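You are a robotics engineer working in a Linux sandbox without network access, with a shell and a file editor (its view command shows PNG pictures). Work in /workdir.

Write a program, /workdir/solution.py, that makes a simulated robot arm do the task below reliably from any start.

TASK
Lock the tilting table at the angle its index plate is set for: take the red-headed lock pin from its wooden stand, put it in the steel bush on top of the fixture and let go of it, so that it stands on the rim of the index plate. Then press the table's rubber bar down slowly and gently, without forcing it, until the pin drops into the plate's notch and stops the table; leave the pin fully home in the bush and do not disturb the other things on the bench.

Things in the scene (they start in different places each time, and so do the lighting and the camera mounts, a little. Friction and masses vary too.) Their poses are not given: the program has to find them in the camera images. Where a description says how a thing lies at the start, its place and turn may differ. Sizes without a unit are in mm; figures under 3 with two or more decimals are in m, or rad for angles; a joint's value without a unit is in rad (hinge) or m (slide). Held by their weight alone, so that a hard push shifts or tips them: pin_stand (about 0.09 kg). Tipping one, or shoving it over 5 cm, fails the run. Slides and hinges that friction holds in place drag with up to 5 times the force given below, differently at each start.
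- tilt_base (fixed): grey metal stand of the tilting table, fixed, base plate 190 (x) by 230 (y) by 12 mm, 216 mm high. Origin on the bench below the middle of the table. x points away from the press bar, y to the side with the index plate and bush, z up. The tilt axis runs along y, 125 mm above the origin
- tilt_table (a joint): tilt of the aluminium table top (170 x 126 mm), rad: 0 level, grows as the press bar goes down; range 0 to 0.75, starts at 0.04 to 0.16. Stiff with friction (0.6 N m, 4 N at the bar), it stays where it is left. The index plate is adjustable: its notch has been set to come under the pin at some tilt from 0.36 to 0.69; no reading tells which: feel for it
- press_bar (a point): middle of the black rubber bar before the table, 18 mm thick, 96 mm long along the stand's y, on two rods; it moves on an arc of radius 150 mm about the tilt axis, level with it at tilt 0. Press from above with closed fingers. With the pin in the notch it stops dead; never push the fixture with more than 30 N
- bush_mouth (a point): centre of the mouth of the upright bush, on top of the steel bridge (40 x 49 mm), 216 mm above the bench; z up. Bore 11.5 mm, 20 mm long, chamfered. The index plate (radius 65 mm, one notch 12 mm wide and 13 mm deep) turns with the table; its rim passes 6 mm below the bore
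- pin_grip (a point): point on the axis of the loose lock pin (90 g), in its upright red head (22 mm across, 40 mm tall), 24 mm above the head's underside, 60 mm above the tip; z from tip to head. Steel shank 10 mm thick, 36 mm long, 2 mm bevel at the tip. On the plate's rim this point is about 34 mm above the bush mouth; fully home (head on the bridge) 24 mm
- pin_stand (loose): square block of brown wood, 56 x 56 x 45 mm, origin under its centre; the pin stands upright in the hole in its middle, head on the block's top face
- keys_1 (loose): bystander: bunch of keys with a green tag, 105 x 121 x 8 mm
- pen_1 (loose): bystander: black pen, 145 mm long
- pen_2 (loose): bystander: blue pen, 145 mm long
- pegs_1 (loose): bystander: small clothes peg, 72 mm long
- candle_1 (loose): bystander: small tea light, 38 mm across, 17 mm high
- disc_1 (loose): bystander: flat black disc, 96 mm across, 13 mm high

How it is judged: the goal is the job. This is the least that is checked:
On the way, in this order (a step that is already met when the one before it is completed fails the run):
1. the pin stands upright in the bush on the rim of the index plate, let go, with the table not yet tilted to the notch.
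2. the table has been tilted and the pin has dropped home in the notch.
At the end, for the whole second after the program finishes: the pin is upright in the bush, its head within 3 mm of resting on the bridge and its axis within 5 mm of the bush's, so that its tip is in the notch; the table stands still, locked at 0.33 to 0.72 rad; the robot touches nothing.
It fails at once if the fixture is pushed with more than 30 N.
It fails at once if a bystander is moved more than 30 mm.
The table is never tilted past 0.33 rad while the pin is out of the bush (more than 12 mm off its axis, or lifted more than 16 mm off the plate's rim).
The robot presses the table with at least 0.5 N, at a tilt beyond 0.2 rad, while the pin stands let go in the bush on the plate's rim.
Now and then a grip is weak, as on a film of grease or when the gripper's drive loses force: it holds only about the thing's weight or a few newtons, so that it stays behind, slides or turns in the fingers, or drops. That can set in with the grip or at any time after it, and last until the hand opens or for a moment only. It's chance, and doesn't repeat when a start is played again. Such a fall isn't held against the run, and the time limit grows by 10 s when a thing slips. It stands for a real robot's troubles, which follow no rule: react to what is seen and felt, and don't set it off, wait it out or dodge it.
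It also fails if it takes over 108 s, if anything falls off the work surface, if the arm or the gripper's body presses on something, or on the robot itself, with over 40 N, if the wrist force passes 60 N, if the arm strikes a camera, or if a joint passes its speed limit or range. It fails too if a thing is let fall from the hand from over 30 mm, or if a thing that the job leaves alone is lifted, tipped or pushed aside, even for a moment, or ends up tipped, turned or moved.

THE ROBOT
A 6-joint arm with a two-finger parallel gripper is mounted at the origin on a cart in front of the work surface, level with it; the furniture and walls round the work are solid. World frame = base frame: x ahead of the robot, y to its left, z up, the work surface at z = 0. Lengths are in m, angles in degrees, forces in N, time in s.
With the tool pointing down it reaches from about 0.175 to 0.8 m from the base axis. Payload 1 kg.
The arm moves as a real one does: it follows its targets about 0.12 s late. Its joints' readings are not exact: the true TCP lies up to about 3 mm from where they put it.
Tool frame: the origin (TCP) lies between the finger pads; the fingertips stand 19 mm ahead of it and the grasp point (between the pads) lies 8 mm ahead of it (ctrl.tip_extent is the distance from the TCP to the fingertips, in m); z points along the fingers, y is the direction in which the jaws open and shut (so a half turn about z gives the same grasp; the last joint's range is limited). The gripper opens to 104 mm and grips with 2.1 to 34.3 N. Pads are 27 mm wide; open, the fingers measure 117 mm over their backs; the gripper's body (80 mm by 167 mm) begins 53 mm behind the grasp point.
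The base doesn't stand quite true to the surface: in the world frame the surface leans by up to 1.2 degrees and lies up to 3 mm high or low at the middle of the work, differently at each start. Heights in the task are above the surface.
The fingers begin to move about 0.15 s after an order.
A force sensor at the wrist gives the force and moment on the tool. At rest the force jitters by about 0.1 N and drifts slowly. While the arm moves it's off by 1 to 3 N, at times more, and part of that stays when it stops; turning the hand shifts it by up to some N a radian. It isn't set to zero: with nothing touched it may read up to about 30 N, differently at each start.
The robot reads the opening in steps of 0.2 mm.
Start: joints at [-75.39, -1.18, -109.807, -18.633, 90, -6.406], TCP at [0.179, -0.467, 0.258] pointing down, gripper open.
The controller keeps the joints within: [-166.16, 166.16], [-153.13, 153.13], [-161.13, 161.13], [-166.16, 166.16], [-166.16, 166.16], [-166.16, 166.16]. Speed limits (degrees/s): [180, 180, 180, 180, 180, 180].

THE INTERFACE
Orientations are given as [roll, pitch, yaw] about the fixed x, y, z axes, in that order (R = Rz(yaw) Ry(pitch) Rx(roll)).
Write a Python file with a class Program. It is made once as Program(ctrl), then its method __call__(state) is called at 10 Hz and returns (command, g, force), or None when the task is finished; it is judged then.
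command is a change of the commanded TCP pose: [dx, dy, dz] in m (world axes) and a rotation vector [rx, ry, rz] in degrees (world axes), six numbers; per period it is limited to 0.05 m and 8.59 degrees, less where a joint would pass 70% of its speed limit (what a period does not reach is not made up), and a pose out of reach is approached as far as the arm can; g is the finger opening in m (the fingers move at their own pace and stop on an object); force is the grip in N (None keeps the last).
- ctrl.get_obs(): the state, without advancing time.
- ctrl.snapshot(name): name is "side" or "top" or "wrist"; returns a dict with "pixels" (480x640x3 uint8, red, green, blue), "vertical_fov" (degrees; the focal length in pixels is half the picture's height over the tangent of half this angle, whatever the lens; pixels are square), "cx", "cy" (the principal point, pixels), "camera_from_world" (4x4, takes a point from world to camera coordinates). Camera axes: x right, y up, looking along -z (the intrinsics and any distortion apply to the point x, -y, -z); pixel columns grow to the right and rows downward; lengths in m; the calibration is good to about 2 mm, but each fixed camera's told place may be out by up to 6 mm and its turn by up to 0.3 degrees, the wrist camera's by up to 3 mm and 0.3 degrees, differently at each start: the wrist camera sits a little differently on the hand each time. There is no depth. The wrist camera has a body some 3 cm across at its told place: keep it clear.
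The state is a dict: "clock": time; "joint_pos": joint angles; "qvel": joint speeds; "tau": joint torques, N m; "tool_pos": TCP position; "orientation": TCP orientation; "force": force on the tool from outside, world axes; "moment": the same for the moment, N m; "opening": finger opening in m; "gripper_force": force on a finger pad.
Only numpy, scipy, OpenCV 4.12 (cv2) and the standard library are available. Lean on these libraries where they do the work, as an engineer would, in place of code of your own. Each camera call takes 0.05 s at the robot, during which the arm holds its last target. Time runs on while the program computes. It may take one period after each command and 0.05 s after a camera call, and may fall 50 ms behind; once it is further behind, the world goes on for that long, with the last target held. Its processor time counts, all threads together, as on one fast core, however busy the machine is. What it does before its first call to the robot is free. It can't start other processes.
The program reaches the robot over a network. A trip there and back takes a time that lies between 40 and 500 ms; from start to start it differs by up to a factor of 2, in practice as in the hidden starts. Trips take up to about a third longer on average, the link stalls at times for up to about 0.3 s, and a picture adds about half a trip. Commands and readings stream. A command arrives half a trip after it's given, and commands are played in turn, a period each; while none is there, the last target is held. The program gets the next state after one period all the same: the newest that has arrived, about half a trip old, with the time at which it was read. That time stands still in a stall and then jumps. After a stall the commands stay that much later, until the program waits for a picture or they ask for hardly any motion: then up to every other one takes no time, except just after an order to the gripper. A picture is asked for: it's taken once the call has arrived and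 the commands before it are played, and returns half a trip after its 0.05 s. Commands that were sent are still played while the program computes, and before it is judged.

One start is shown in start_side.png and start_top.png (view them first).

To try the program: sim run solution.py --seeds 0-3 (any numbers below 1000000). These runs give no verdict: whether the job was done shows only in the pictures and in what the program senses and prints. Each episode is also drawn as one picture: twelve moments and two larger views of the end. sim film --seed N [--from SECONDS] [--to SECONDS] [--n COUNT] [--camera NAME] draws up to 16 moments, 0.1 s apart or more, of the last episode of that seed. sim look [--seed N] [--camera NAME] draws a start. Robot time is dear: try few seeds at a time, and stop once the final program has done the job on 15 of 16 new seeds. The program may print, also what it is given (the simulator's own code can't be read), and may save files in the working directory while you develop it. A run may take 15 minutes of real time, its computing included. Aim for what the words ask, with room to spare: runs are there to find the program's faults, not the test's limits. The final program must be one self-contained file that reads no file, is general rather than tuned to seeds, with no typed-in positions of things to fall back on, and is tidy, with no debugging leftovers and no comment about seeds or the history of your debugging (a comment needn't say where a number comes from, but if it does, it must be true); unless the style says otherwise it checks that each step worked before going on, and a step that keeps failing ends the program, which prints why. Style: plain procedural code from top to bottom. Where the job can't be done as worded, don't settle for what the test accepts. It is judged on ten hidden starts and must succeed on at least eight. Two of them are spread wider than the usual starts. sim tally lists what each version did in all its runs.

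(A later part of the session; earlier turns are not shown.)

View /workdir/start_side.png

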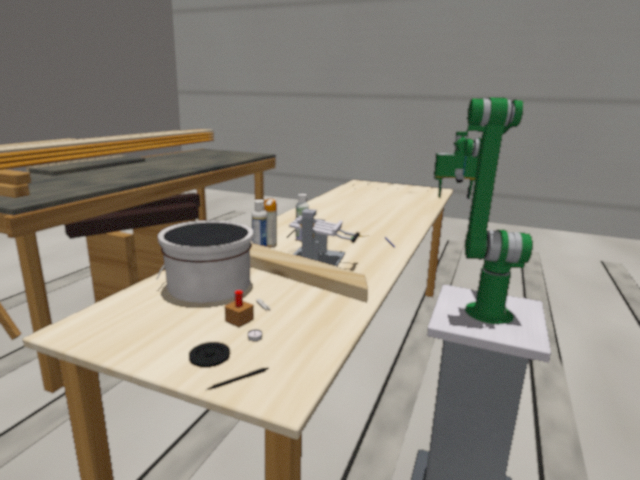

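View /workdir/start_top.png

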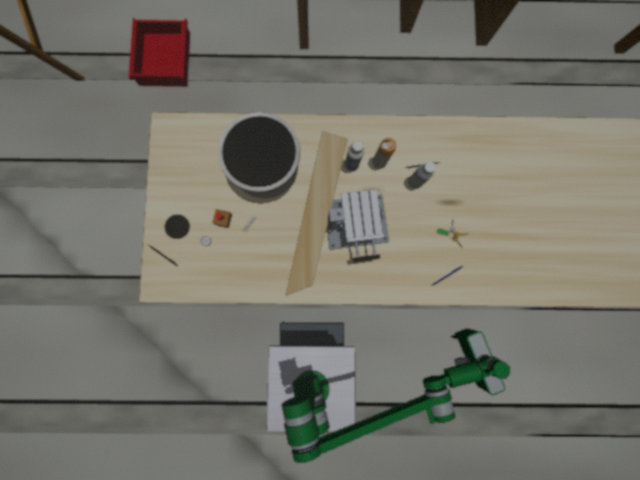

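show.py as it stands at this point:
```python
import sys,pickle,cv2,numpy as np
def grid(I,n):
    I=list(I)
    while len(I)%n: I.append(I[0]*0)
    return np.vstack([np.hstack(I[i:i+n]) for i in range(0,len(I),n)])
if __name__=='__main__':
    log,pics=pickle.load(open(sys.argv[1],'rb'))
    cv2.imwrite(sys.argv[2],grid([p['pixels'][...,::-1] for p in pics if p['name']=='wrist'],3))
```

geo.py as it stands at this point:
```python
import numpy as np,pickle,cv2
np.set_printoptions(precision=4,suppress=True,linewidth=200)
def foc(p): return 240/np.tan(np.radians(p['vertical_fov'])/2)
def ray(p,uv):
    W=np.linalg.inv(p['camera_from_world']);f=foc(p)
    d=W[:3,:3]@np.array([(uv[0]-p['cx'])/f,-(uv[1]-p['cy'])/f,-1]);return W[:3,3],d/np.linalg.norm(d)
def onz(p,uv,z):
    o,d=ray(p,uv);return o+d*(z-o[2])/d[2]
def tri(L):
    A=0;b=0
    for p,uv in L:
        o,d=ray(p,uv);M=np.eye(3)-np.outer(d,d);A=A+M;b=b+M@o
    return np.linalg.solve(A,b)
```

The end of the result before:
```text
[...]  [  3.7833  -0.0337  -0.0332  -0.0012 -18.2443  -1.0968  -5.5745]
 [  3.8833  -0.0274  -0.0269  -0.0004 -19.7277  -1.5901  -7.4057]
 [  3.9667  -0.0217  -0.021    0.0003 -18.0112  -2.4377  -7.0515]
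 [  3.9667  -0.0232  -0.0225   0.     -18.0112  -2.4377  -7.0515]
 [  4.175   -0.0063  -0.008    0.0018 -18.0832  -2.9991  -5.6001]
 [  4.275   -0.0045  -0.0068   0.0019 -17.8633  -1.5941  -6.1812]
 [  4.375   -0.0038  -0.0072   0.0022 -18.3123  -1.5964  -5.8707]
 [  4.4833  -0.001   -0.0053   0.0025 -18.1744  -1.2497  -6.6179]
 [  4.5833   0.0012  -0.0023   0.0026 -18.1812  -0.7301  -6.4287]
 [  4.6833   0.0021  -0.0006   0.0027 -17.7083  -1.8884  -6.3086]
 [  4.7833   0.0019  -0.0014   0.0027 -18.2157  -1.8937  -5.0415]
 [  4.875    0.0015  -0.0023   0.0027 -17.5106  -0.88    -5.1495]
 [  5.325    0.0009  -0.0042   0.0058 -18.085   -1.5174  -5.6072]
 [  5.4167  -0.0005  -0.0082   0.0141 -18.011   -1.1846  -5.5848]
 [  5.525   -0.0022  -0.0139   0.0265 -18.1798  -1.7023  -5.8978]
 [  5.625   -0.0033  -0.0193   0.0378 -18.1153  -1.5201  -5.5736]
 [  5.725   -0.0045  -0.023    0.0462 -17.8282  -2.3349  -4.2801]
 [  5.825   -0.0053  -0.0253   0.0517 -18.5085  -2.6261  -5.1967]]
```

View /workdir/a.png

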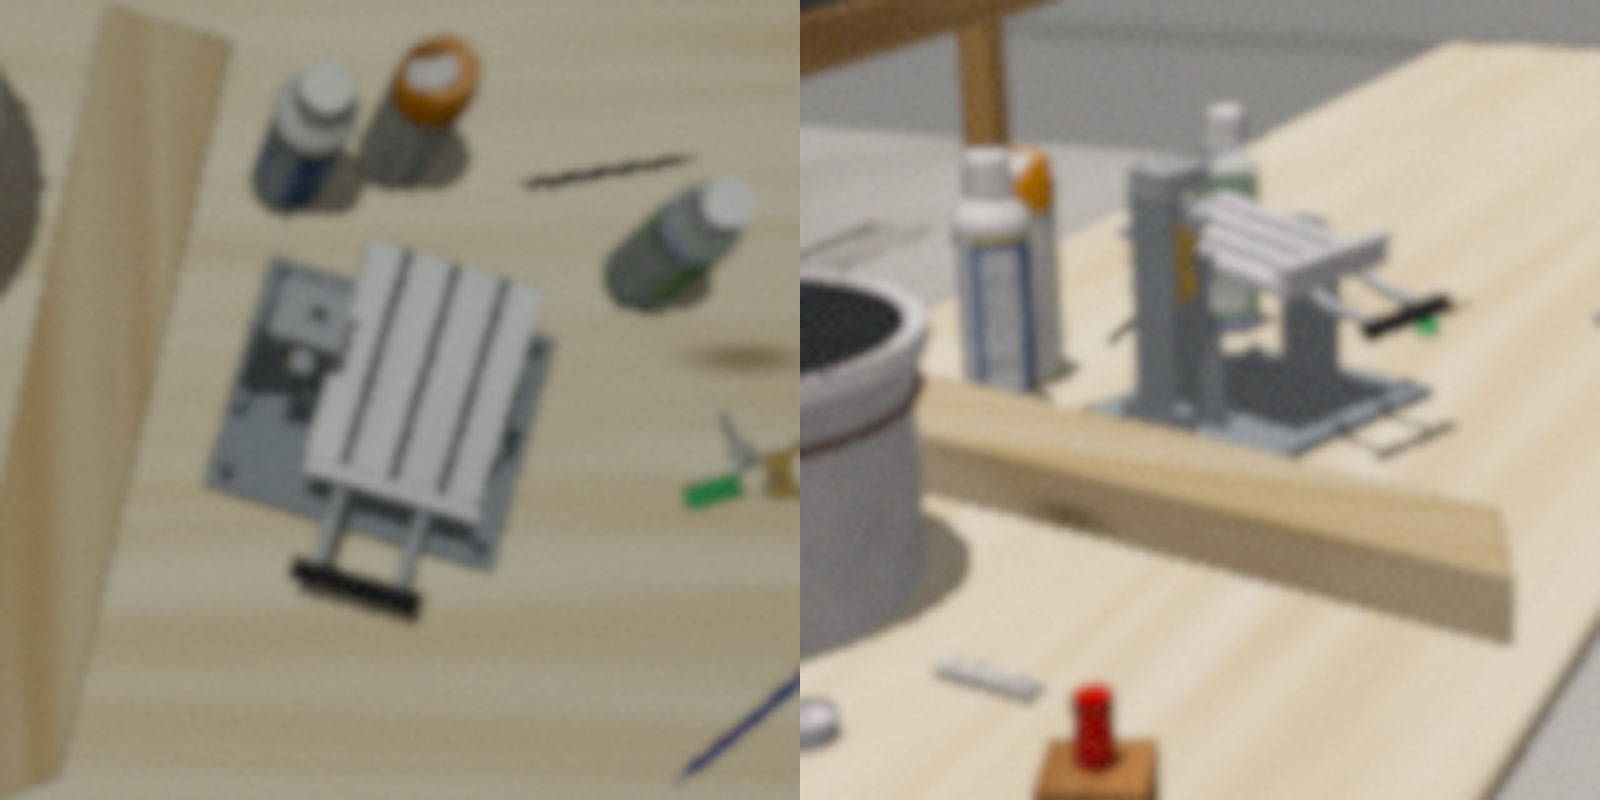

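```bash
cd /workdir; cat > e2.py <<'E'
class Program(Base):
    name='e2'
    def run(s):
        yield from s.wait(6); s.p=s.st['tool_pos'].copy(); s.R=s.rot()
        s0=s.st['force'][0]>0
        bush=np.array([0.6813,-0.1691,0.216] if s0 else [0.6804,-0.097,0.216]); pin=np.array([0.4663,0.3781,0.0927] if s0 else [0.5627,0.2803,0.0853])
        yield from s.move([0.3,-0.4,0.38],down(-50))
        for dp,y in [([-0.04,-0.02,0.16],0),([0,0,0.06],0),([0,0,0.06],75),([0,0,0.06],-105)]:
            yield from s.move(bush+dp,down(y),w=70); yield from s.wait(8); print(s.st['clock'],s.st['tool_pos']-s.p,s.st['orientation'],s.st['joint_pos'],s.st['force']); s.snap('wrist')
        yield from s.move(bush+[0,0,0.12],down(0),w=70)
        yield from s.move(np.r_[pin[:2],0.33],down(20))
        yield from s.move(pin+[0,0,0.05],down(20)); yield from s.wait(8); s.snap('wrist')
        s.g=0.05
        yield from s.move(pin+[0,0,-0.016+0.008],down(20),v=0.08); yield from s.wait(8); s.snap('wrist');print(s.st['force'])
        s.g=0; yield from s.wait(12); s.snap('wrist'); print(s.st['opening'],s.st['gripper_force'],s.st['force'])
        yield from s.move(pin+[0,0,0.06],down(20),v=0.08); yield from s.wait(8); s.snap('wrist');print(s.st['force'])
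        yield from s.move(np.r_[pin[:2],0.33],down(20))
        yield from s.move(bush+[0,0,0.11],down(0))
        yield from s.move(bush+[0,0,0.085],down(0));yield from s.wait(8); s.snap('wrist')
        f0=s.st['force'].copy()
        for i in range(80):
            yield from s.step(s.p-[0,0,0.0005],s.R)
            f=s.st['force']-f0
            print(s.st['clock'],s.st['tool_pos']-bush,s.p[2]-bush[2],f)
            if np.linalg.norm(f)>5: break
        for i in range(8):
            yield from s.wait(1);print(s.st['clock'],s.st['tool_pos']-bush,s.p[2]-bush[2],s.st['force']-f0)
        s.snap('wrist')
E
cat lib.py e2.py > t.py; sim run t.py --seeds 0; sim run t.py --seeds 4 | grep -v '^    [0-9.]* \[.*\] 0.0[78]'; python3 show.py d/e2_8385.pkl m.png;python3 show.py d/e2_18954.pkl m2.png
```

View /workdir/m.png

View /workdir/m2.png

```text
seed 0: stopped at 45.23 s: the arm or the gripper's body pressed on something with over 40 N (arm upper on robot_cart_c0) (45.23 s)
  peaks (forces smoothed over 0.04 s; joint_speed as a share of its limit): {'wrist_N': 2.06, 'joint_speed': 0.68}
  printed:
    5.425 [-0.0007 -0.0023  0.0028] [179.8536  -0.4978  -0.0943] [-21.4361  23.9632 -60.6209   4.899   90.0448 -21.3409] [  7.1006  15.7251 -27.3599]
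    7.425 [-0.0007 -0.0025  0.0028] [179.845   -0.5045  -0.1448] [-18.7151  30.3503 -67.2276  -8.1055  90.0137 -18.5696] [  7.2185  15.8836 -27.4961]
    10.425 [-0.0008 -0.0025  0.0026] [179.8568  -0.4899  74.9152] [-18.8416  30.5331 -66.7952  -7.4391  90.4983 -93.7557] [  7.7034  14.6707 -27.0094]
    15.6167 [-0.0557  0.5129  0.0024] [-163.6344    3.1789 -165.0536] [  28.6107   33.7744  -62.7081   -5.5937   73.3599 -165.7485] [  8.9577  14.7058 -26.7329]
    [  8.1966  15.6755 -27.0199]
    0.000492 0.0 [  8.3206  15.8971 -26.9151]
    [  8.8464  16.0978 -26.7463]
    38.0583 [-0.5186  0.4997 -0.0193] 0.08449999999999999 [-0.0857  0.4248 -0.3459]
    38.1583 [-0.5185  0.4997 -0.0193] 0.08399999999999999 [ 0.0594  0.0187 -0.203 ]
    38.2583 [-0.5185  0.4997 -0.0195] 0.08349999999999999 [ 0.0382  0.2454 -0.2304]
    38.35 [-0.5186  0.4997 -0.02  ] 0.08299999999999999 [0.3788 0.3101 0.0465]
    38.4583 [-0.5186  0.4997 -0.0205] 0.08249999999999999 [ 0.3447  0.1998 -0.0606]
    38.5583 [-0.5186  0.4997 -0.021 ] 0.08199999999999999 [ 0.1545  0.3102 -0.225 ]
    38.65 [-0.5186  0.4997 -0.0215] 0.08149999999999999 [ 0.0037  0.6043 -0.6947]
    38.7583 [-0.5186  0.4997 -0.022 ] 0.08099999999999999 [ 0.4819  0.2789 -0.1733]
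    38.8583 [-0.5186  0.4997 -0.0225] 0.08049999999999999 [-0.1044  0.3993 -0.2365]
    38.9583 [-0.5186  0.4997 -0.023 ] 0.07999999999999999 [ 0.5616  0.828  -0.2387]
    39.0583 [-0.5186  0.4997 -0.0235] 0.07949999999999999 [-0.0036  0.7364 -0.291 ]
    39.1583 [-0.5186  0.4997 -0.024 ] 0.07899999999999999 [-0.1621  0.9312 -0.3262]
    39.25 [-0.5186  0.4997 -0.0244] 0.07849999999999999 [-0.4262  0.7974 -0.3152]
    39.3583 [-0.5186  0.4997 -0.025 ] 0.07799999999999999 [-0.2176  0.9784 -0.2278]
    39.45 [-0.5186  0.4997 -0.0254] 0.07749999999999999 [-0.3468  0.3494 -0.0071]
    39.55 [-0.5186  0.4997 -0.0259] 0.07699999999999999 [ 0.0233  0.6091 -0.552 ]
    39.65 [-0.5186  0.4997 -0.0264] 0.07649999999999998 [-0.0505  0.8292 -0.1354]
    39.7583 [-0.5186  0.4997 -0.027 ] 0.07599999999999998 [-0.1995  0.2688  0.0861]
    39.85 [-0.5186  0.4997 -0.0274] 0.07549999999999998 [ 0.0523  0.5179 -0.0213]
    39.9583 [-0.5186  0.4997 -0.028 ] 0.07499999999999998 [-0.2209  0.8683 -0.3221]
    40.05 [-0.5186  0.4997 -0.0284] 0.07449999999999998 [-0.2068  0.9482 -0.4729]
    40.15 [-0.5186  0.4997 -0.0289] 0.07399999999999998 [-0.2549  0.5664 -0.632 ]
    40.25 [-0.5186  0.4997 -0.0294] 0.07349999999999998 [-0.2162  0.2393 -0.2264]
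    40.35 [-0.5186  0.4997 -0.0299] 0.07299999999999998 [ 0.206   0.3392 -0.4188]
    40.45 [-0.5186  0.4997 -0.0304] 0.07249999999999998 [-0.0955  0.6897 -0.3159]
    40.5583 [-0.5186  0.4997 -0.031 ] 0.07199999999999998 [ 0.2341  0.5989 -0.1431]
    40.6583 [-0.5186  0.4997 -0.0315] 0.07149999999999998 [0.4083 0.4711 0.0131]
    40.7583 [-0.5186  0.4997 -0.032 ] 0.07099999999999998 [ 0.0234  0.7279 -0.0941]
    40.8583 [-0.5186  0.4997 -0.0325] 0.07049999999999998 [-0.31    0.7817 -0.0343]
    40.9583 [-0.5186  0.4997 -0.033 ] 0.06999999999999998 [-0.1334  0.3962 -0.035 ]
    41.0583 [-0.5186  0.4997 -0.0335] 0.06949999999999998 [-0.3382  0.4477 -0.322 ]
    41.1583 [-0.5186  0.4997 -0.034 ] 0.06899999999999998 [ 0.2527  0.1982 -0.1268]
    41.2583 [-0.5186  0.4997 -0.0345] 0.06849999999999998 [ 0.339   0.4464 -0.2099]
    41.35 [-0.5186  0.4997 -0.0349] 0.06799999999999998 [ 0.3606  0.4531 -0.7154]
    41.4583 [-0.5186  0.4997 -0.0355] 0.06749999999999998 [ 0.3987  0.3744 -0.8608]
    41.5583 [-0.5186  0.4997 -0.036 ] 0.06699999999999998 [-0.1056  0.672  -0.1658]
    41.6583 [-0.5186  0.4997 -0.0365] 0.06649999999999998 [ 0.0297  0.8253 -0.5236]
    41.75 [-0.5186  0.4997 -0.0369] 0.06599999999999998 [-0.0064  0.9114 -0.4029]
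    41.85 [-0.5186  0.4997 -0.0374] 0.06549999999999997 [-0.5925  0.457  -0.5692]
    41.95 [-0.5186  0.4997 -0.0379] 0.06499999999999997 [ 0.0951  0.0262 -0.3402]
    42.0583 [-0.5186  0.4997 -0.0385] 0.06449999999999997 [ 0.3613  0.2512 -0.4279]
    42.1583 [-0.5186  0.4997 -0.039 ] 0.06399999999999997 [ 0.268   0.2197 -0.6372]
    42.25 [-0.5186  0.4997 -0.0394] 0.06349999999999997 [ 0.5688  0.1733 -0.4094]
    42.3583 [-0.5186  0.4997 -0.04  ] 0.06299999999999997 [ 0.157  -0.1282 -0.5588]
    42.4583 [-0.5186  0.4997 -0.0405] 0.06249999999999997 [ 0.0206  0.0862 -0.6568]
    42.55 [-0.5186  0.4997 -0.0409] 0.06199999999999997 [-0.1787  0.2698  0.0519]
    42.65 [-0.5186  0.4997 -0.0414] 0.06149999999999997 [ 0.2093 -0.0582 -0.2247]
    42.75 [-0.5186  0.4997 -0.0419] 0.06099999999999997 [ 0.0393  0.497  -0.5401]
    42.85 [-0.5186  0.4997 -0.0424] 0.06049999999999997 [ 0.3409  0.618  -0.1131]
    42.9583 [-0.5186  0.4997 -0.043 ] 0.05999999999999997 [ 0.1424  0.4431 -0.3682]
    43.0583 [-0.5186  0.4997 -0.0435] 0.05949999999999997 [ 0.0505  0.5811 -0.0243]
    43.15 [-0.5186  0.4997 -0.0439] 0.05899999999999997 [ 0.2397  0.4386 -0.225 ]
    43.2583 [-0.5186  0.4997 -0.0445] 0.05849999999999997 [ 0.0451  0.4982 -0.0449]
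    43.35 [-0.5186  0.4997 -0.0449] 0.05799999999999997 [ 0.0041  0.8884 -0.1585]
    43.4583 [-0.5186  0.4997 -0.0455] 0.05749999999999997 [-0.1714  0.6243 -0.4101]
    43.55 [-0.5186  0.4997 -0.0459] 0.05699999999999997 [-0.2409  0.6217 -0.557 ]
    43.65 [-0.5186  0.4997 -0.0464] 0.05649999999999997 [-0.1815  0.5726 -0.298 ]
    43.7583 [-0.5186  0.4997 -0.047 ] 0.055999999999999966 [-0.3656  0.7007  0.0152]
    43.85 [-0.5186  0.4997 -0.0474] 0.055499999999999966 [-0.1862  0.4885 -0.3367]
    43.875 [-0.5186  0.4997 -0.0476] 0.054999999999999966 [ 0.1662  0.1478 -0.3028]
    44.0583 [-0.5186  0.4997 -0.0485] 0.054499999999999965 [ 0.1033 -0.1037 -0.3505]
    44.15 [-0.5186  0.4997 -0.0488] 0.053999999999999965 [ 0.1872  0.2699 -0.4757]
    44.25 [-0.5186  0.4997 -0.0492] 0.053499999999999964 [ 0.3193  0.1995 -0.4501]
    44.35 [-0.5186  0.4997 -0.0496] 0.052999999999999964 [-0.5907  0.3013 -0.8509]
    44.45 [-0.5186  0.4997 -0.0501] 0.05249999999999996 [-0.3893  0.836  -0.7865]
    44.5583 [-0.5186  0.4997 -0.0507] 0.05199999999999996 [-0.1647  0.4205 -0.2774]
    44.6583 [-0.5186  0.4997 -0.0512] 0.05149999999999996 [ 0.3697  0.281  -0.3173]
    44.7583 [-0.5186  0.4997 -0.0517] 0.05099999999999996 [-0.3369  0.3377 -0.5434]
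    44.85 [-0.5186  0.4997 -0.0521] 0.05049999999999996 [-0.1286  0.7418 -0.3104]
    44.9583 [-0.5184  0.4996 -0.0522] 0.04999999999999996 [ 0.1249  0.3321 -0.5855]
    45.05 [-0.5183  0.4997 -0.052 ] 0.04949999999999996 [ 0.1768 -0.0735 -0.302 ]
seed 0 drawn, picture: /workdir/pics/film_4_0.png
1 run
seed 4: ran (46.72 s)
  peaks (forces smoothed over 0.04 s; joint_speed as a share of its limit): {'wrist_N': 1.81, 'joint_speed': 0.64}
  printed:
    5.6083 [ 0.0015 -0.0033  0.0028] [-179.9534   -0.5158   -0.0419] [-15.5616  21.1325 -64.4954   3.8875  90.1829 -15.5191] [-17.9488  -1.3503  -5.7987]
    7.725 [ 0.0018 -0.002   0.0028] [-179.9479   -0.5317    0.0596] [-12.9447  28.1827 -70.4206  -9.1097  90.1705 -13.0038] [-17.8731  -1.4104  -5.7865]
    10.775 [ 0.0018 -0.0019  0.0026] [-179.948    -0.5206   75.1022] [-13.0298  28.426  -69.8633  -8.2543  90.522  -88.1324] [-18.1965  -1.411   -5.6083]
    16.025 [-0.0938  0.4818  0.0024] [-164.247     3.0021 -160.792 ] [  32.9153   31.5692  -65.9681   -6.6215   73.9961 -165.7485] [-18.6732  -1.0429  -5.7859]
    [-18.6042  -0.8234  -5.8916]
    0.000492 0.0 [-18.5906  -0.7818  -5.8897]
    [-18.8005  -1.3015  -6.3122]
    39.1667 [-0.5693  0.5696  0.0084] 0.06999999999999998 [0.5187 0.0552 0.1413]
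    39.275 [-0.5693  0.5696  0.0078] 0.06949999999999998 [0.1252 0.0712 0.077 ]
    39.375 [-0.5693  0.5696  0.0073] 0.06899999999999998 [-0.0352 -0.0458  0.0602]
    39.4667 [-0.5693  0.5696  0.0069] 0.06849999999999998 [-0.0264 -0.0046 -0.2106]
    39.575 [-0.5693  0.5696  0.0063] 0.06799999999999998 [ 0.5518 -0.2092 -0.3821]
    39.675 [-0.5693  0.5696  0.0058] 0.06749999999999998 [0.4076 0.0831 0.1628]
    39.7667 [-0.5693  0.5696  0.0054] 0.06699999999999998 [0.2375 0.2129 0.092 ]
    39.875 [-0.5693  0.5696  0.0048] 0.06649999999999998 [0.0767 0.2303 0.0393]
    39.975 [-0.5693  0.5696  0.0043] 0.06599999999999998 [0.2791 0.3321 0.3394]
    40.0667 [-0.5693  0.5696  0.0039] 0.06549999999999997 [-0.2982  0.1653  0.1077]
    40.175 [-0.5693  0.5696  0.0033] 0.06499999999999997 [ 0.2752 -0.0243  0.0717]
    40.275 [-0.5693  0.5696  0.0028] 0.06449999999999997 [ 0.1962 -0.4123  0.3808]
    40.375 [-0.5693  0.5696  0.0023] 0.06399999999999997 [ 0.4093 -0.2217  0.2822]
    40.4667 [-0.5693  0.5696  0.0019] 0.06349999999999997 [ 0.0182 -0.8213  0.0137]
    40.575 [-0.5693  0.5696  0.0013] 0.06299999999999997 [ 0.4466 -0.6419  0.1743]
    40.675 [-0.5693  0.5696  0.0008] 0.06249999999999997 [ 0.523  -0.2623  0.1697]
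    40.775 [-0.5693  0.5696  0.0003] 0.06199999999999997 [ 0.4952 -0.0235 -0.0823]
    40.875 [-0.5693  0.5696 -0.0002] 0.06149999999999997 [ 0.4478 -0.7044 -0.1441]
    40.975 [-0.5693  0.5696 -0.0007] 0.06099999999999997 [ 0.5277 -0.0487  0.0919]
    41.075 [-0.5693  0.5696 -0.0012] 0.06049999999999997 [-0.098  -0.3114 -0.5184]
    41.175 [-0.5693  0.5696 -0.0017] 0.05999999999999997 [ 0.0026 -0.0749 -0.1206]
    41.275 [-0.5693  0.5696 -0.0022] 0.05949999999999997 [ 0.5661 -0.633   0.0706]
    41.3667 [-0.5693  0.5696 -0.0026] 0.05899999999999997 [ 0.5401 -0.527   0.0889]
    41.475 [-0.5693  0.5696 -0.0032] 0.05849999999999997 [ 0.3593 -0.6364 -0.1946]
    41.575 [-0.5693  0.5696 -0.0037] 0.05799999999999997 [ 0.4693 -0.4739  0.2071]
    41.675 [-0.5693  0.5696 -0.0042] 0.05749999999999997 [-0.0104 -0.5152  0.2538]
    41.775 [-0.5693  0.5696 -0.0047] 0.05699999999999997 [ 0.2613 -0.5333  0.3372]
    41.875 [-0.5693  0.5696 -0.0052] 0.05649999999999997 [ 0.4355 -0.4739  0.2918]
    41.975 [-0.5693  0.5696 -0.0057] 0.055999999999999966 [ 0.1989 -0.029   0.5081]
    42.075 [-0.5693  0.5696 -0.0062] 0.055499999999999966 [-0.2173 -0.2329  0.0748]
    42.175 [-0.5693  0.5696 -0.0067] 0.054999999999999966 [ 0.1247 -0.3051  0.3388]
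    42.275 [-0.5693  0.5696 -0.0072] 0.054499999999999965 [ 0.261  -0.5379  0.7934]
    42.375 [-0.5693  0.5696 -0.0077] 0.053999999999999965 [-0.0516 -0.2586  0.3503]
    42.4667 [-0.5693  0.5696 -0.0081] 0.053499999999999964 [ 0.1916 -0.2153  0.2786]
    42.575 [-0.5693  0.5696 -0.0087] 0.052999999999999964 [ 0.3368 -0.051   0.0702]
    42.675 [-0.5693  0.5696 -0.0092] 0.05249999999999996 [ 0.346  -0.5663  0.5495]
    42.775 [-0.5693  0.5696 -0.0097] 0.05199999999999996 [ 0.5451 -0.5054 -0.0238]
    42.875 [-0.5693  0.5696 -0.0102] 0.05149999999999996 [ 0.8446 -0.1753  0.2367]
    42.975 [-0.5693  0.5696 -0.0107] 0.05099999999999996 [ 0.4022 -0.3387  0.0031]
    43.075 [-0.5693  0.5696 -0.0112] 0.05049999999999996 [0.4669 0.1999 0.1424]
    43.175 [-0.5693  0.5696 -0.0117] 0.04999999999999996 [ 0.3646 -0.3048 -0.2897]
    43.275 [-0.5693  0.5696 -0.0122] 0.04949999999999996 [ 0.1246 -0.6335 -0.4059]
    43.3667 [-0.5693  0.5696 -0.0126] 0.04899999999999996 [ 0.2858 -0.5492 -0.1891]
    43.475 [-0.5693  0.5696 -0.0132] 0.04849999999999996 [ 0.149  -0.0575 -0.2572]
    43.575 [-0.5693  0.5696 -0.0137] 0.04799999999999996 [ 0.6599 -0.4159  0.2701]
    43.675 [-0.5693  0.5696 -0.0142] 0.04749999999999996 [-0.0774  0.0109  0.2718]
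    43.775 [-0.5693  0.5696 -0.0147] 0.04699999999999996 [ 0.4946 -0.072  -0.4029]
    43.875 [-0.5693  0.5696 -0.0152] 0.04649999999999996 [ 0.608  -0.4913 -0.4274]
    43.975 [-0.5693  0.5696 -0.0157] 0.04599999999999996 [ 0.5924 -0.4071 -0.1685]
    44.075 [-0.5693  0.5696 -0.0162] 0.04549999999999996 [ 0.8678  0.2066 -0.56  ]
    44.175 [-0.5693  0.5696 -0.0167] 0.04499999999999996 [ 0.5791 -0.2036  0.0665]
    44.275 [-0.5693  0.5696 -0.0172] 0.04499999999999996 [ 0.305  -0.4554 -0.4129]
    44.375 [-0.5693  0.5696 -0.0177] 0.04499999999999996 [-0.1249  0.2025  0.0516]
    44.475 [-0.5693  0.5696 -0.0182] 0.04499999999999996 [0.0972 0.2133 0.2594]
    44.575 [-0.5693  0.5696 -0.0186] 0.04499999999999996 [0.2527 0.1291 0.4834]
    44.675 [-0.5693  0.5696 -0.0187] 0.04499999999999996 [ 0.4182 -0.0013  0.3902]
    44.775 [-0.5693  0.5696 -0.0187] 0.04499999999999996 [ 0.0737 -0.029   0.3767]
    44.875 [-0.5693  0.5696 -0.0187] 0.04499999999999996 [ 0.1353 -0.1954  0.378 ]
    44.975 [-0.5693  0.5696 -0.0187] 0.04499999999999996 [ 0.1402 -0.2001  0.3602]
    tag 18954
seed 4 drawn, picture: /workdir/pics/film_5_4.png
1 run
Traceback (most recent call last):
  File "/workdir/show.py", line 7, in <module>
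    log,pics=pickle.load(open(sys.argv[1],'rb'))
                         ~~~~^^^^^^^^^^^^^^^^^^
FileNotFoundError: [Errno 2] No such file or directory: 'd/e2_8385.pkl'
```

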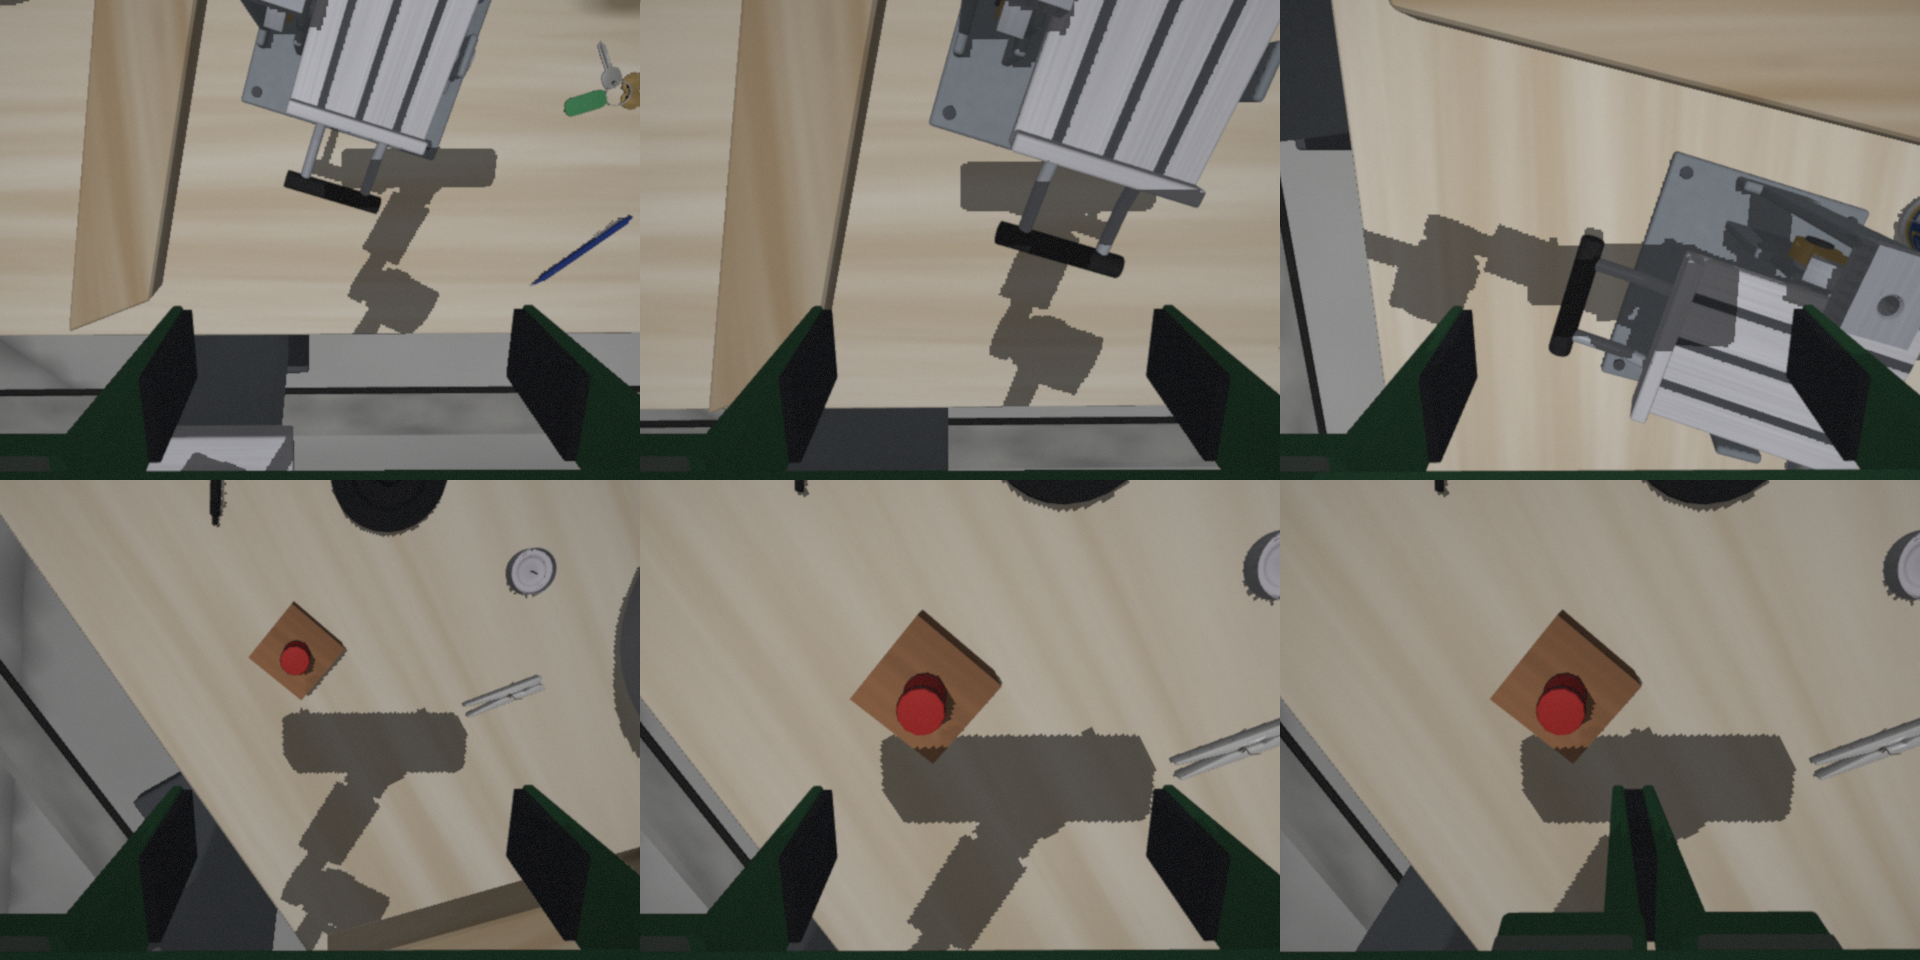

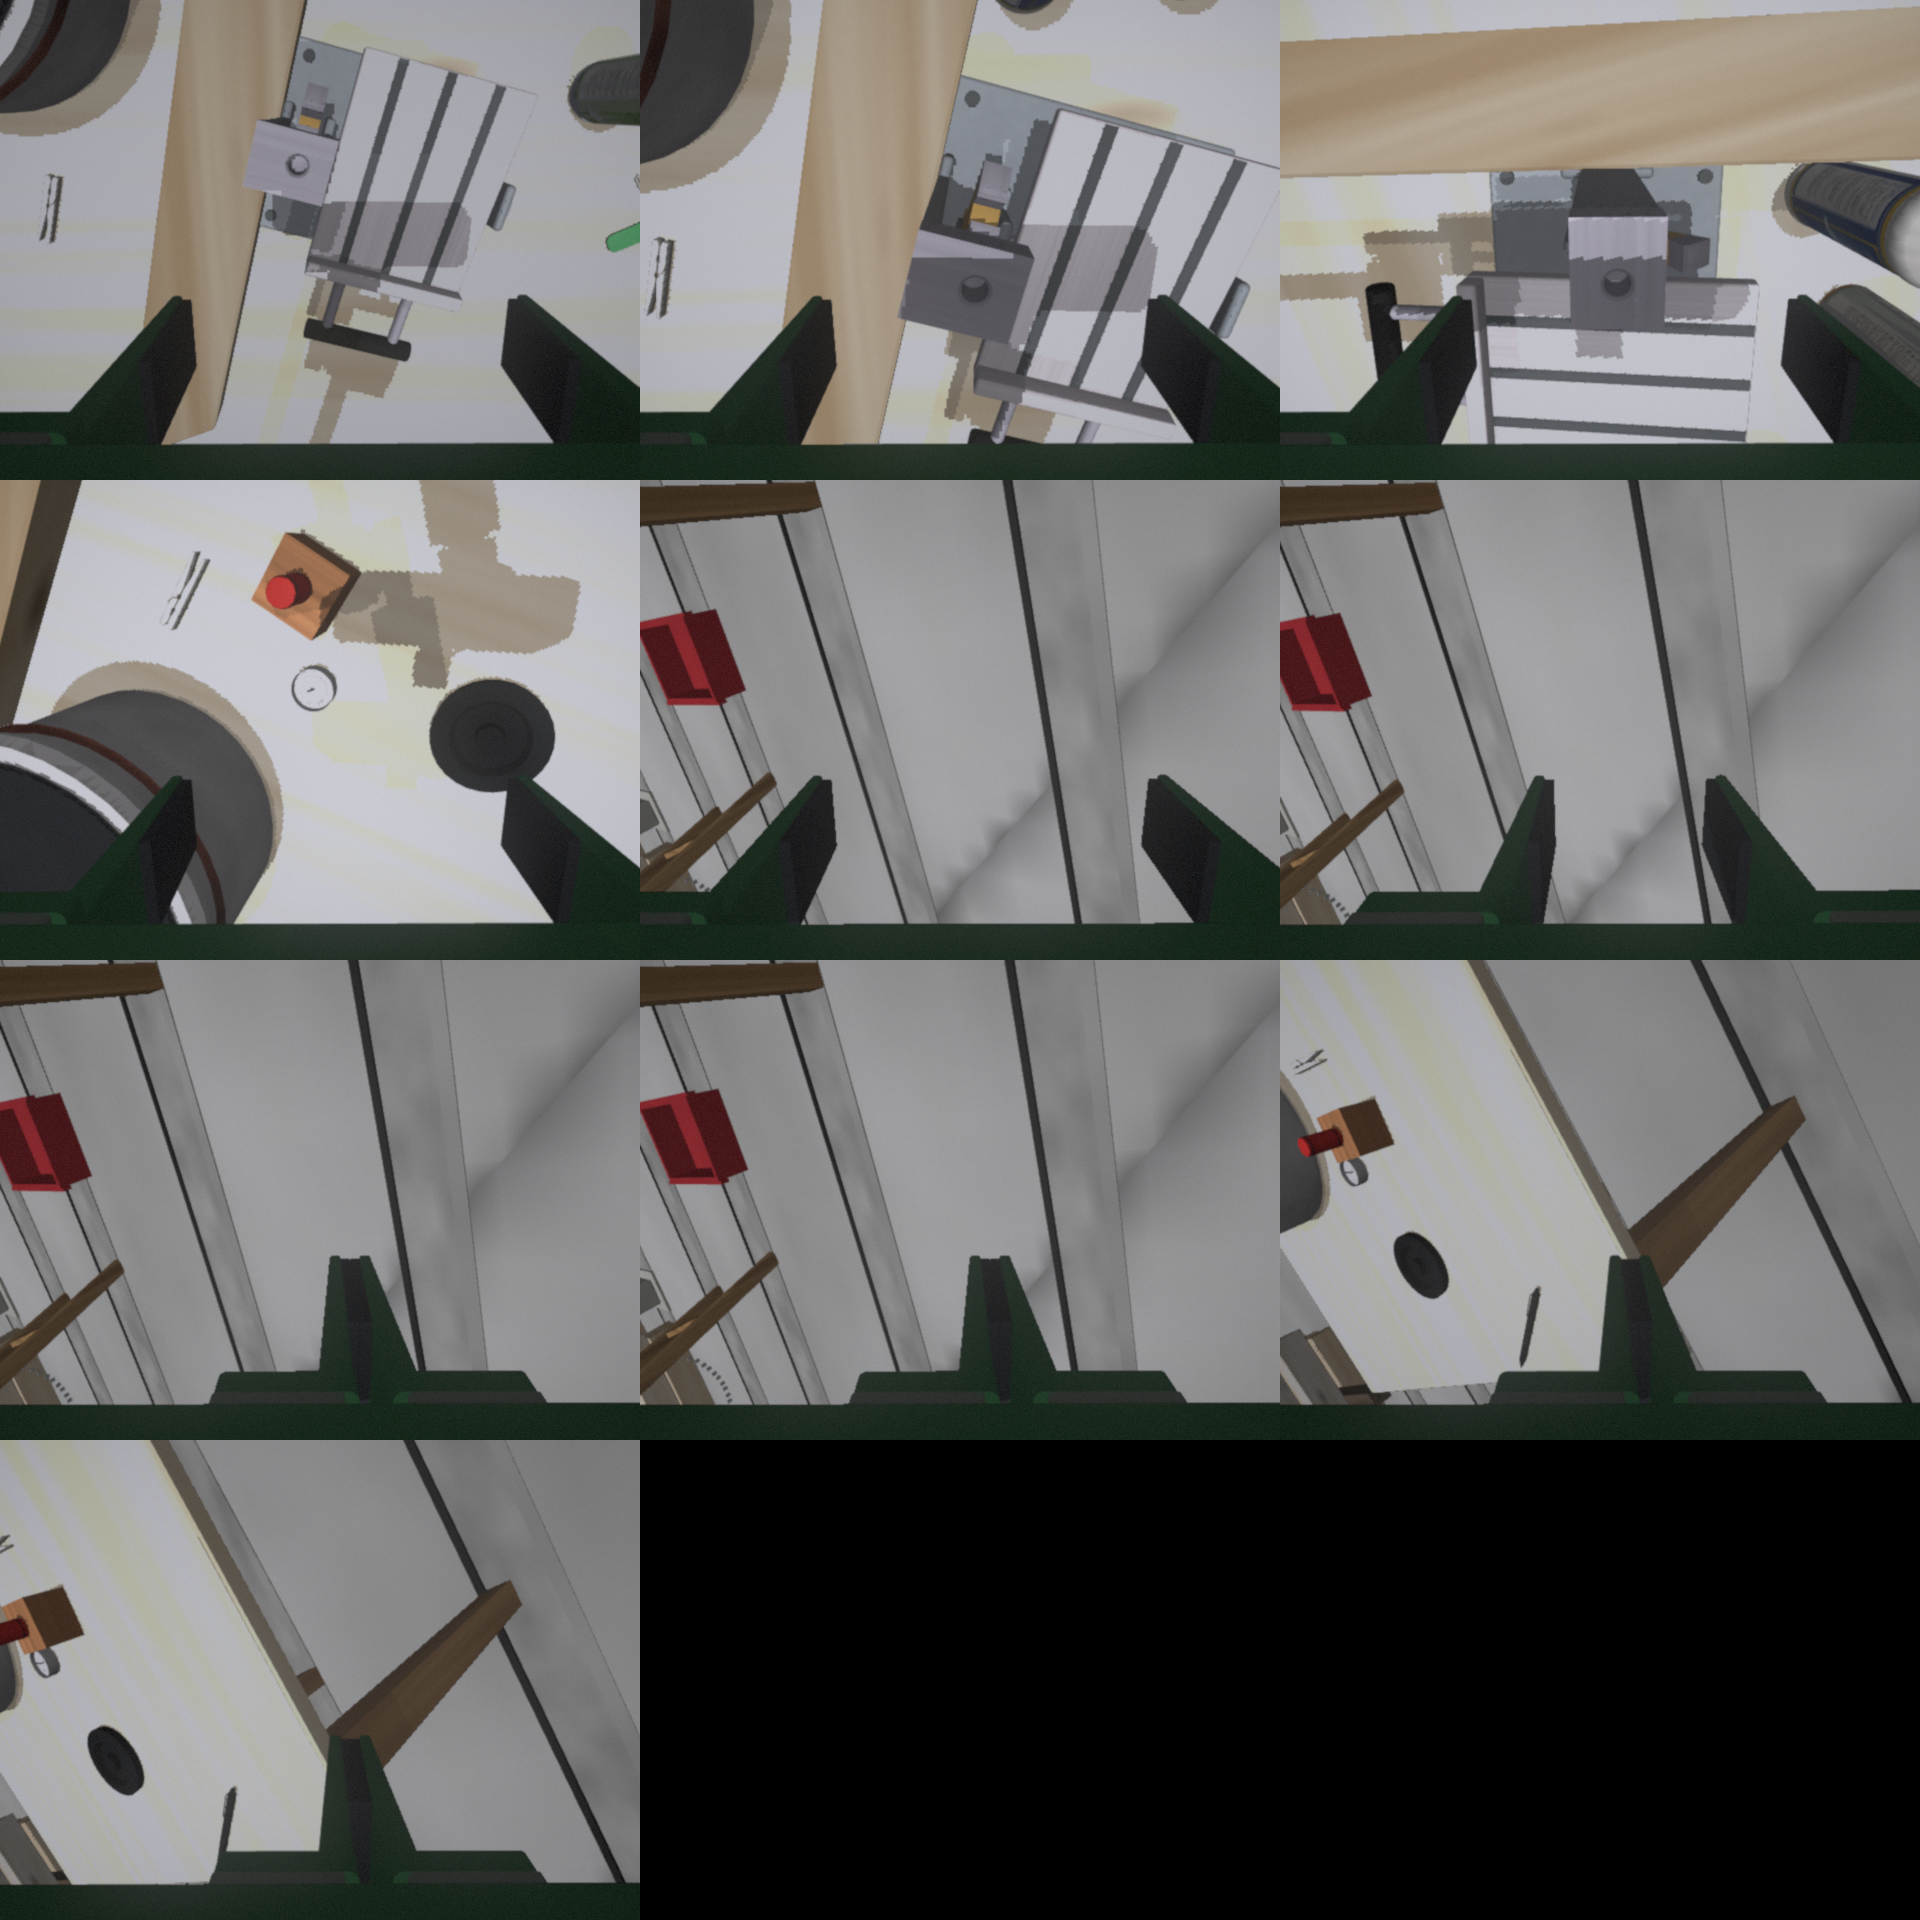

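```bash
cd /workdir; cat > kin.py <<'E'
from geo import *
from scipy.optimize import least_squares
from scipy.spatial.transform import Rotation as Ro
l,P=pickle.load(open('d/e2_18954.pkl','rb'))
for s,p in l[:16]: print(s['clock'],s['tool_pos'],p,s['orientation'],s['joint_pos'])
Q=np.radians([s['joint_pos'] for s,_ in l]);X=np.array([s['tool_pos'] for s,_ in l]);O=Ro.from_euler('xyz',[s['orientation'] for s,_ in l],degrees=True)
def fk(q,a):
    q1,q2,q3,q4,q5,q6=q.T
    a2=q2;a3=q2-q3;a4=q2-q3+q4  # from vertical
    r=a[1]*np.sin(a2)+a[2]*np.sin(a3)+a[3]*np.sin(a4); z=a[0]+a[1]*np.cos(a2)+a[2]*np.cos(a3)+a[3]*np.cos(a4)
    y=a[4]+0*r
    return np.c_[r*np.cos(q1)-y*np.sin(q1),r*np.sin(q1)+y*np.cos(q1),z]+a[5]*O.as_matrix()[:,:,2]
r=least_squares(lambda a:(fk(Q,a)-X).ravel(),[.2,.4,.3,.1,.1,.2]);print(r.x,np.abs(r.fun).max())
E
python3 kin.py
```

```text
0.0 [ 0.1775 -0.4652  0.2548] [ 0.1775 -0.4652  0.2548] [179.9559   0.5075 -69.0944] [ -75.5126   -1.1777 -110.0237  -18.3466   89.8994   -6.4179]
0.0083 [ 0.1775 -0.4652  0.2548] [ 0.1775 -0.4652  0.2548] [179.9556   0.5049 -69.0946] [ -75.5121   -1.1787 -110.0232  -18.3478   89.8994   -6.4172]
0.1083 [ 0.1775 -0.4652  0.2548] [ 0.1775 -0.4652  0.2548] [179.9558   0.5048 -69.0939] [ -75.5121   -1.1795 -110.0235  -18.3473   89.8997   -6.418 ]
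0.2 [ 0.1775 -0.4652  0.2548] [ 0.1775 -0.4652  0.2548] [179.9551   0.5058 -69.094 ] [ -75.5122   -1.1798 -110.0243  -18.3469   89.8988   -6.4179]
0.3083 [ 0.1775 -0.4652  0.2548] [ 0.1775 -0.4652  0.2548] [179.9548   0.5061 -69.0939] [ -75.5127   -1.1796 -110.0241  -18.3466   89.8985   -6.4186]
0.4 [ 0.1775 -0.4652  0.2548] [ 0.1775 -0.4652  0.2548] [179.955    0.5046 -69.0954] [ -75.5127   -1.1803 -110.024   -18.3472   89.8989   -6.4171]
0.5083 [ 0.1775 -0.4652  0.2548] [ 0.1775 -0.4652  0.2548] [179.9552   0.5053 -69.094 ] [ -75.5129   -1.18   -110.0237  -18.3465   89.899    -6.4186]
0.6083 [ 0.1775 -0.4652  0.2548] [ 0.1792 -0.4643  0.2567] [179.9553   0.5054 -69.0941] [ -75.5128   -1.1808 -110.0247  -18.3467   89.8991   -6.4185]
0.7 [ 0.1775 -0.4652  0.2548] [ 0.1842 -0.4616  0.2618] [179.9552   0.5044 -69.0953] [ -75.5137   -1.1806 -110.0241  -18.3473   89.8991   -6.4181]
0.8083 [ 0.1777 -0.4651  0.2551] [ 0.1919 -0.4575  0.2696] [179.95     0.4827 -69.061 ] [ -75.4793   -1.2124 -110.0216  -18.3351   89.8964   -6.418 ]
0.9083 [ 0.1802 -0.4641  0.2577] [ 0.2018 -0.4523  0.2797] [179.9777   0.3987 -68.7054] [ -75.1819   -1.3777 -109.7956  -18.0242   89.9329   -6.4764]
1.0083 [ 0.1858 -0.462   0.2637] [ 0.2132 -0.4462  0.2913] [179.9926   0.2267 -67.8873] [ -74.511    -1.7551 -109.234   -17.2546   89.9665   -6.6237]
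1.1083 [ 0.1939 -0.4584  0.2722] [ 0.2257 -0.4395  0.3041] [-179.994     0.0841  -66.6661] [ -73.5041   -2.2825 -108.4091  -16.0424   89.9959   -6.838 ]
1.2083 [ 0.204  -0.4534  0.2826] [ 0.2387 -0.4326  0.3174] [-179.9839   -0.028   -65.1182] [ -72.2261   -2.8792 -107.3291  -14.4756   90.0195   -7.1079]
1.3083 [ 0.2155 -0.4475  0.2943] [ 0.2518 -0.4257  0.3307] [-179.9765   -0.1051  -63.3331] [ -70.75     -3.4633 -106.0118  -12.6497   90.0369   -7.4169]
1.4083 [ 0.2279 -0.441   0.307 ] [ 0.2643 -0.419   0.3435] [-179.9694   -0.1689  -61.3888] [ -69.14     -3.9695 -104.4695  -10.6632   90.0531   -7.7512]
[0.208  0.3522 0.3626 0.1605 0.0558 0.1868] 2.5922042290460467e-11
```

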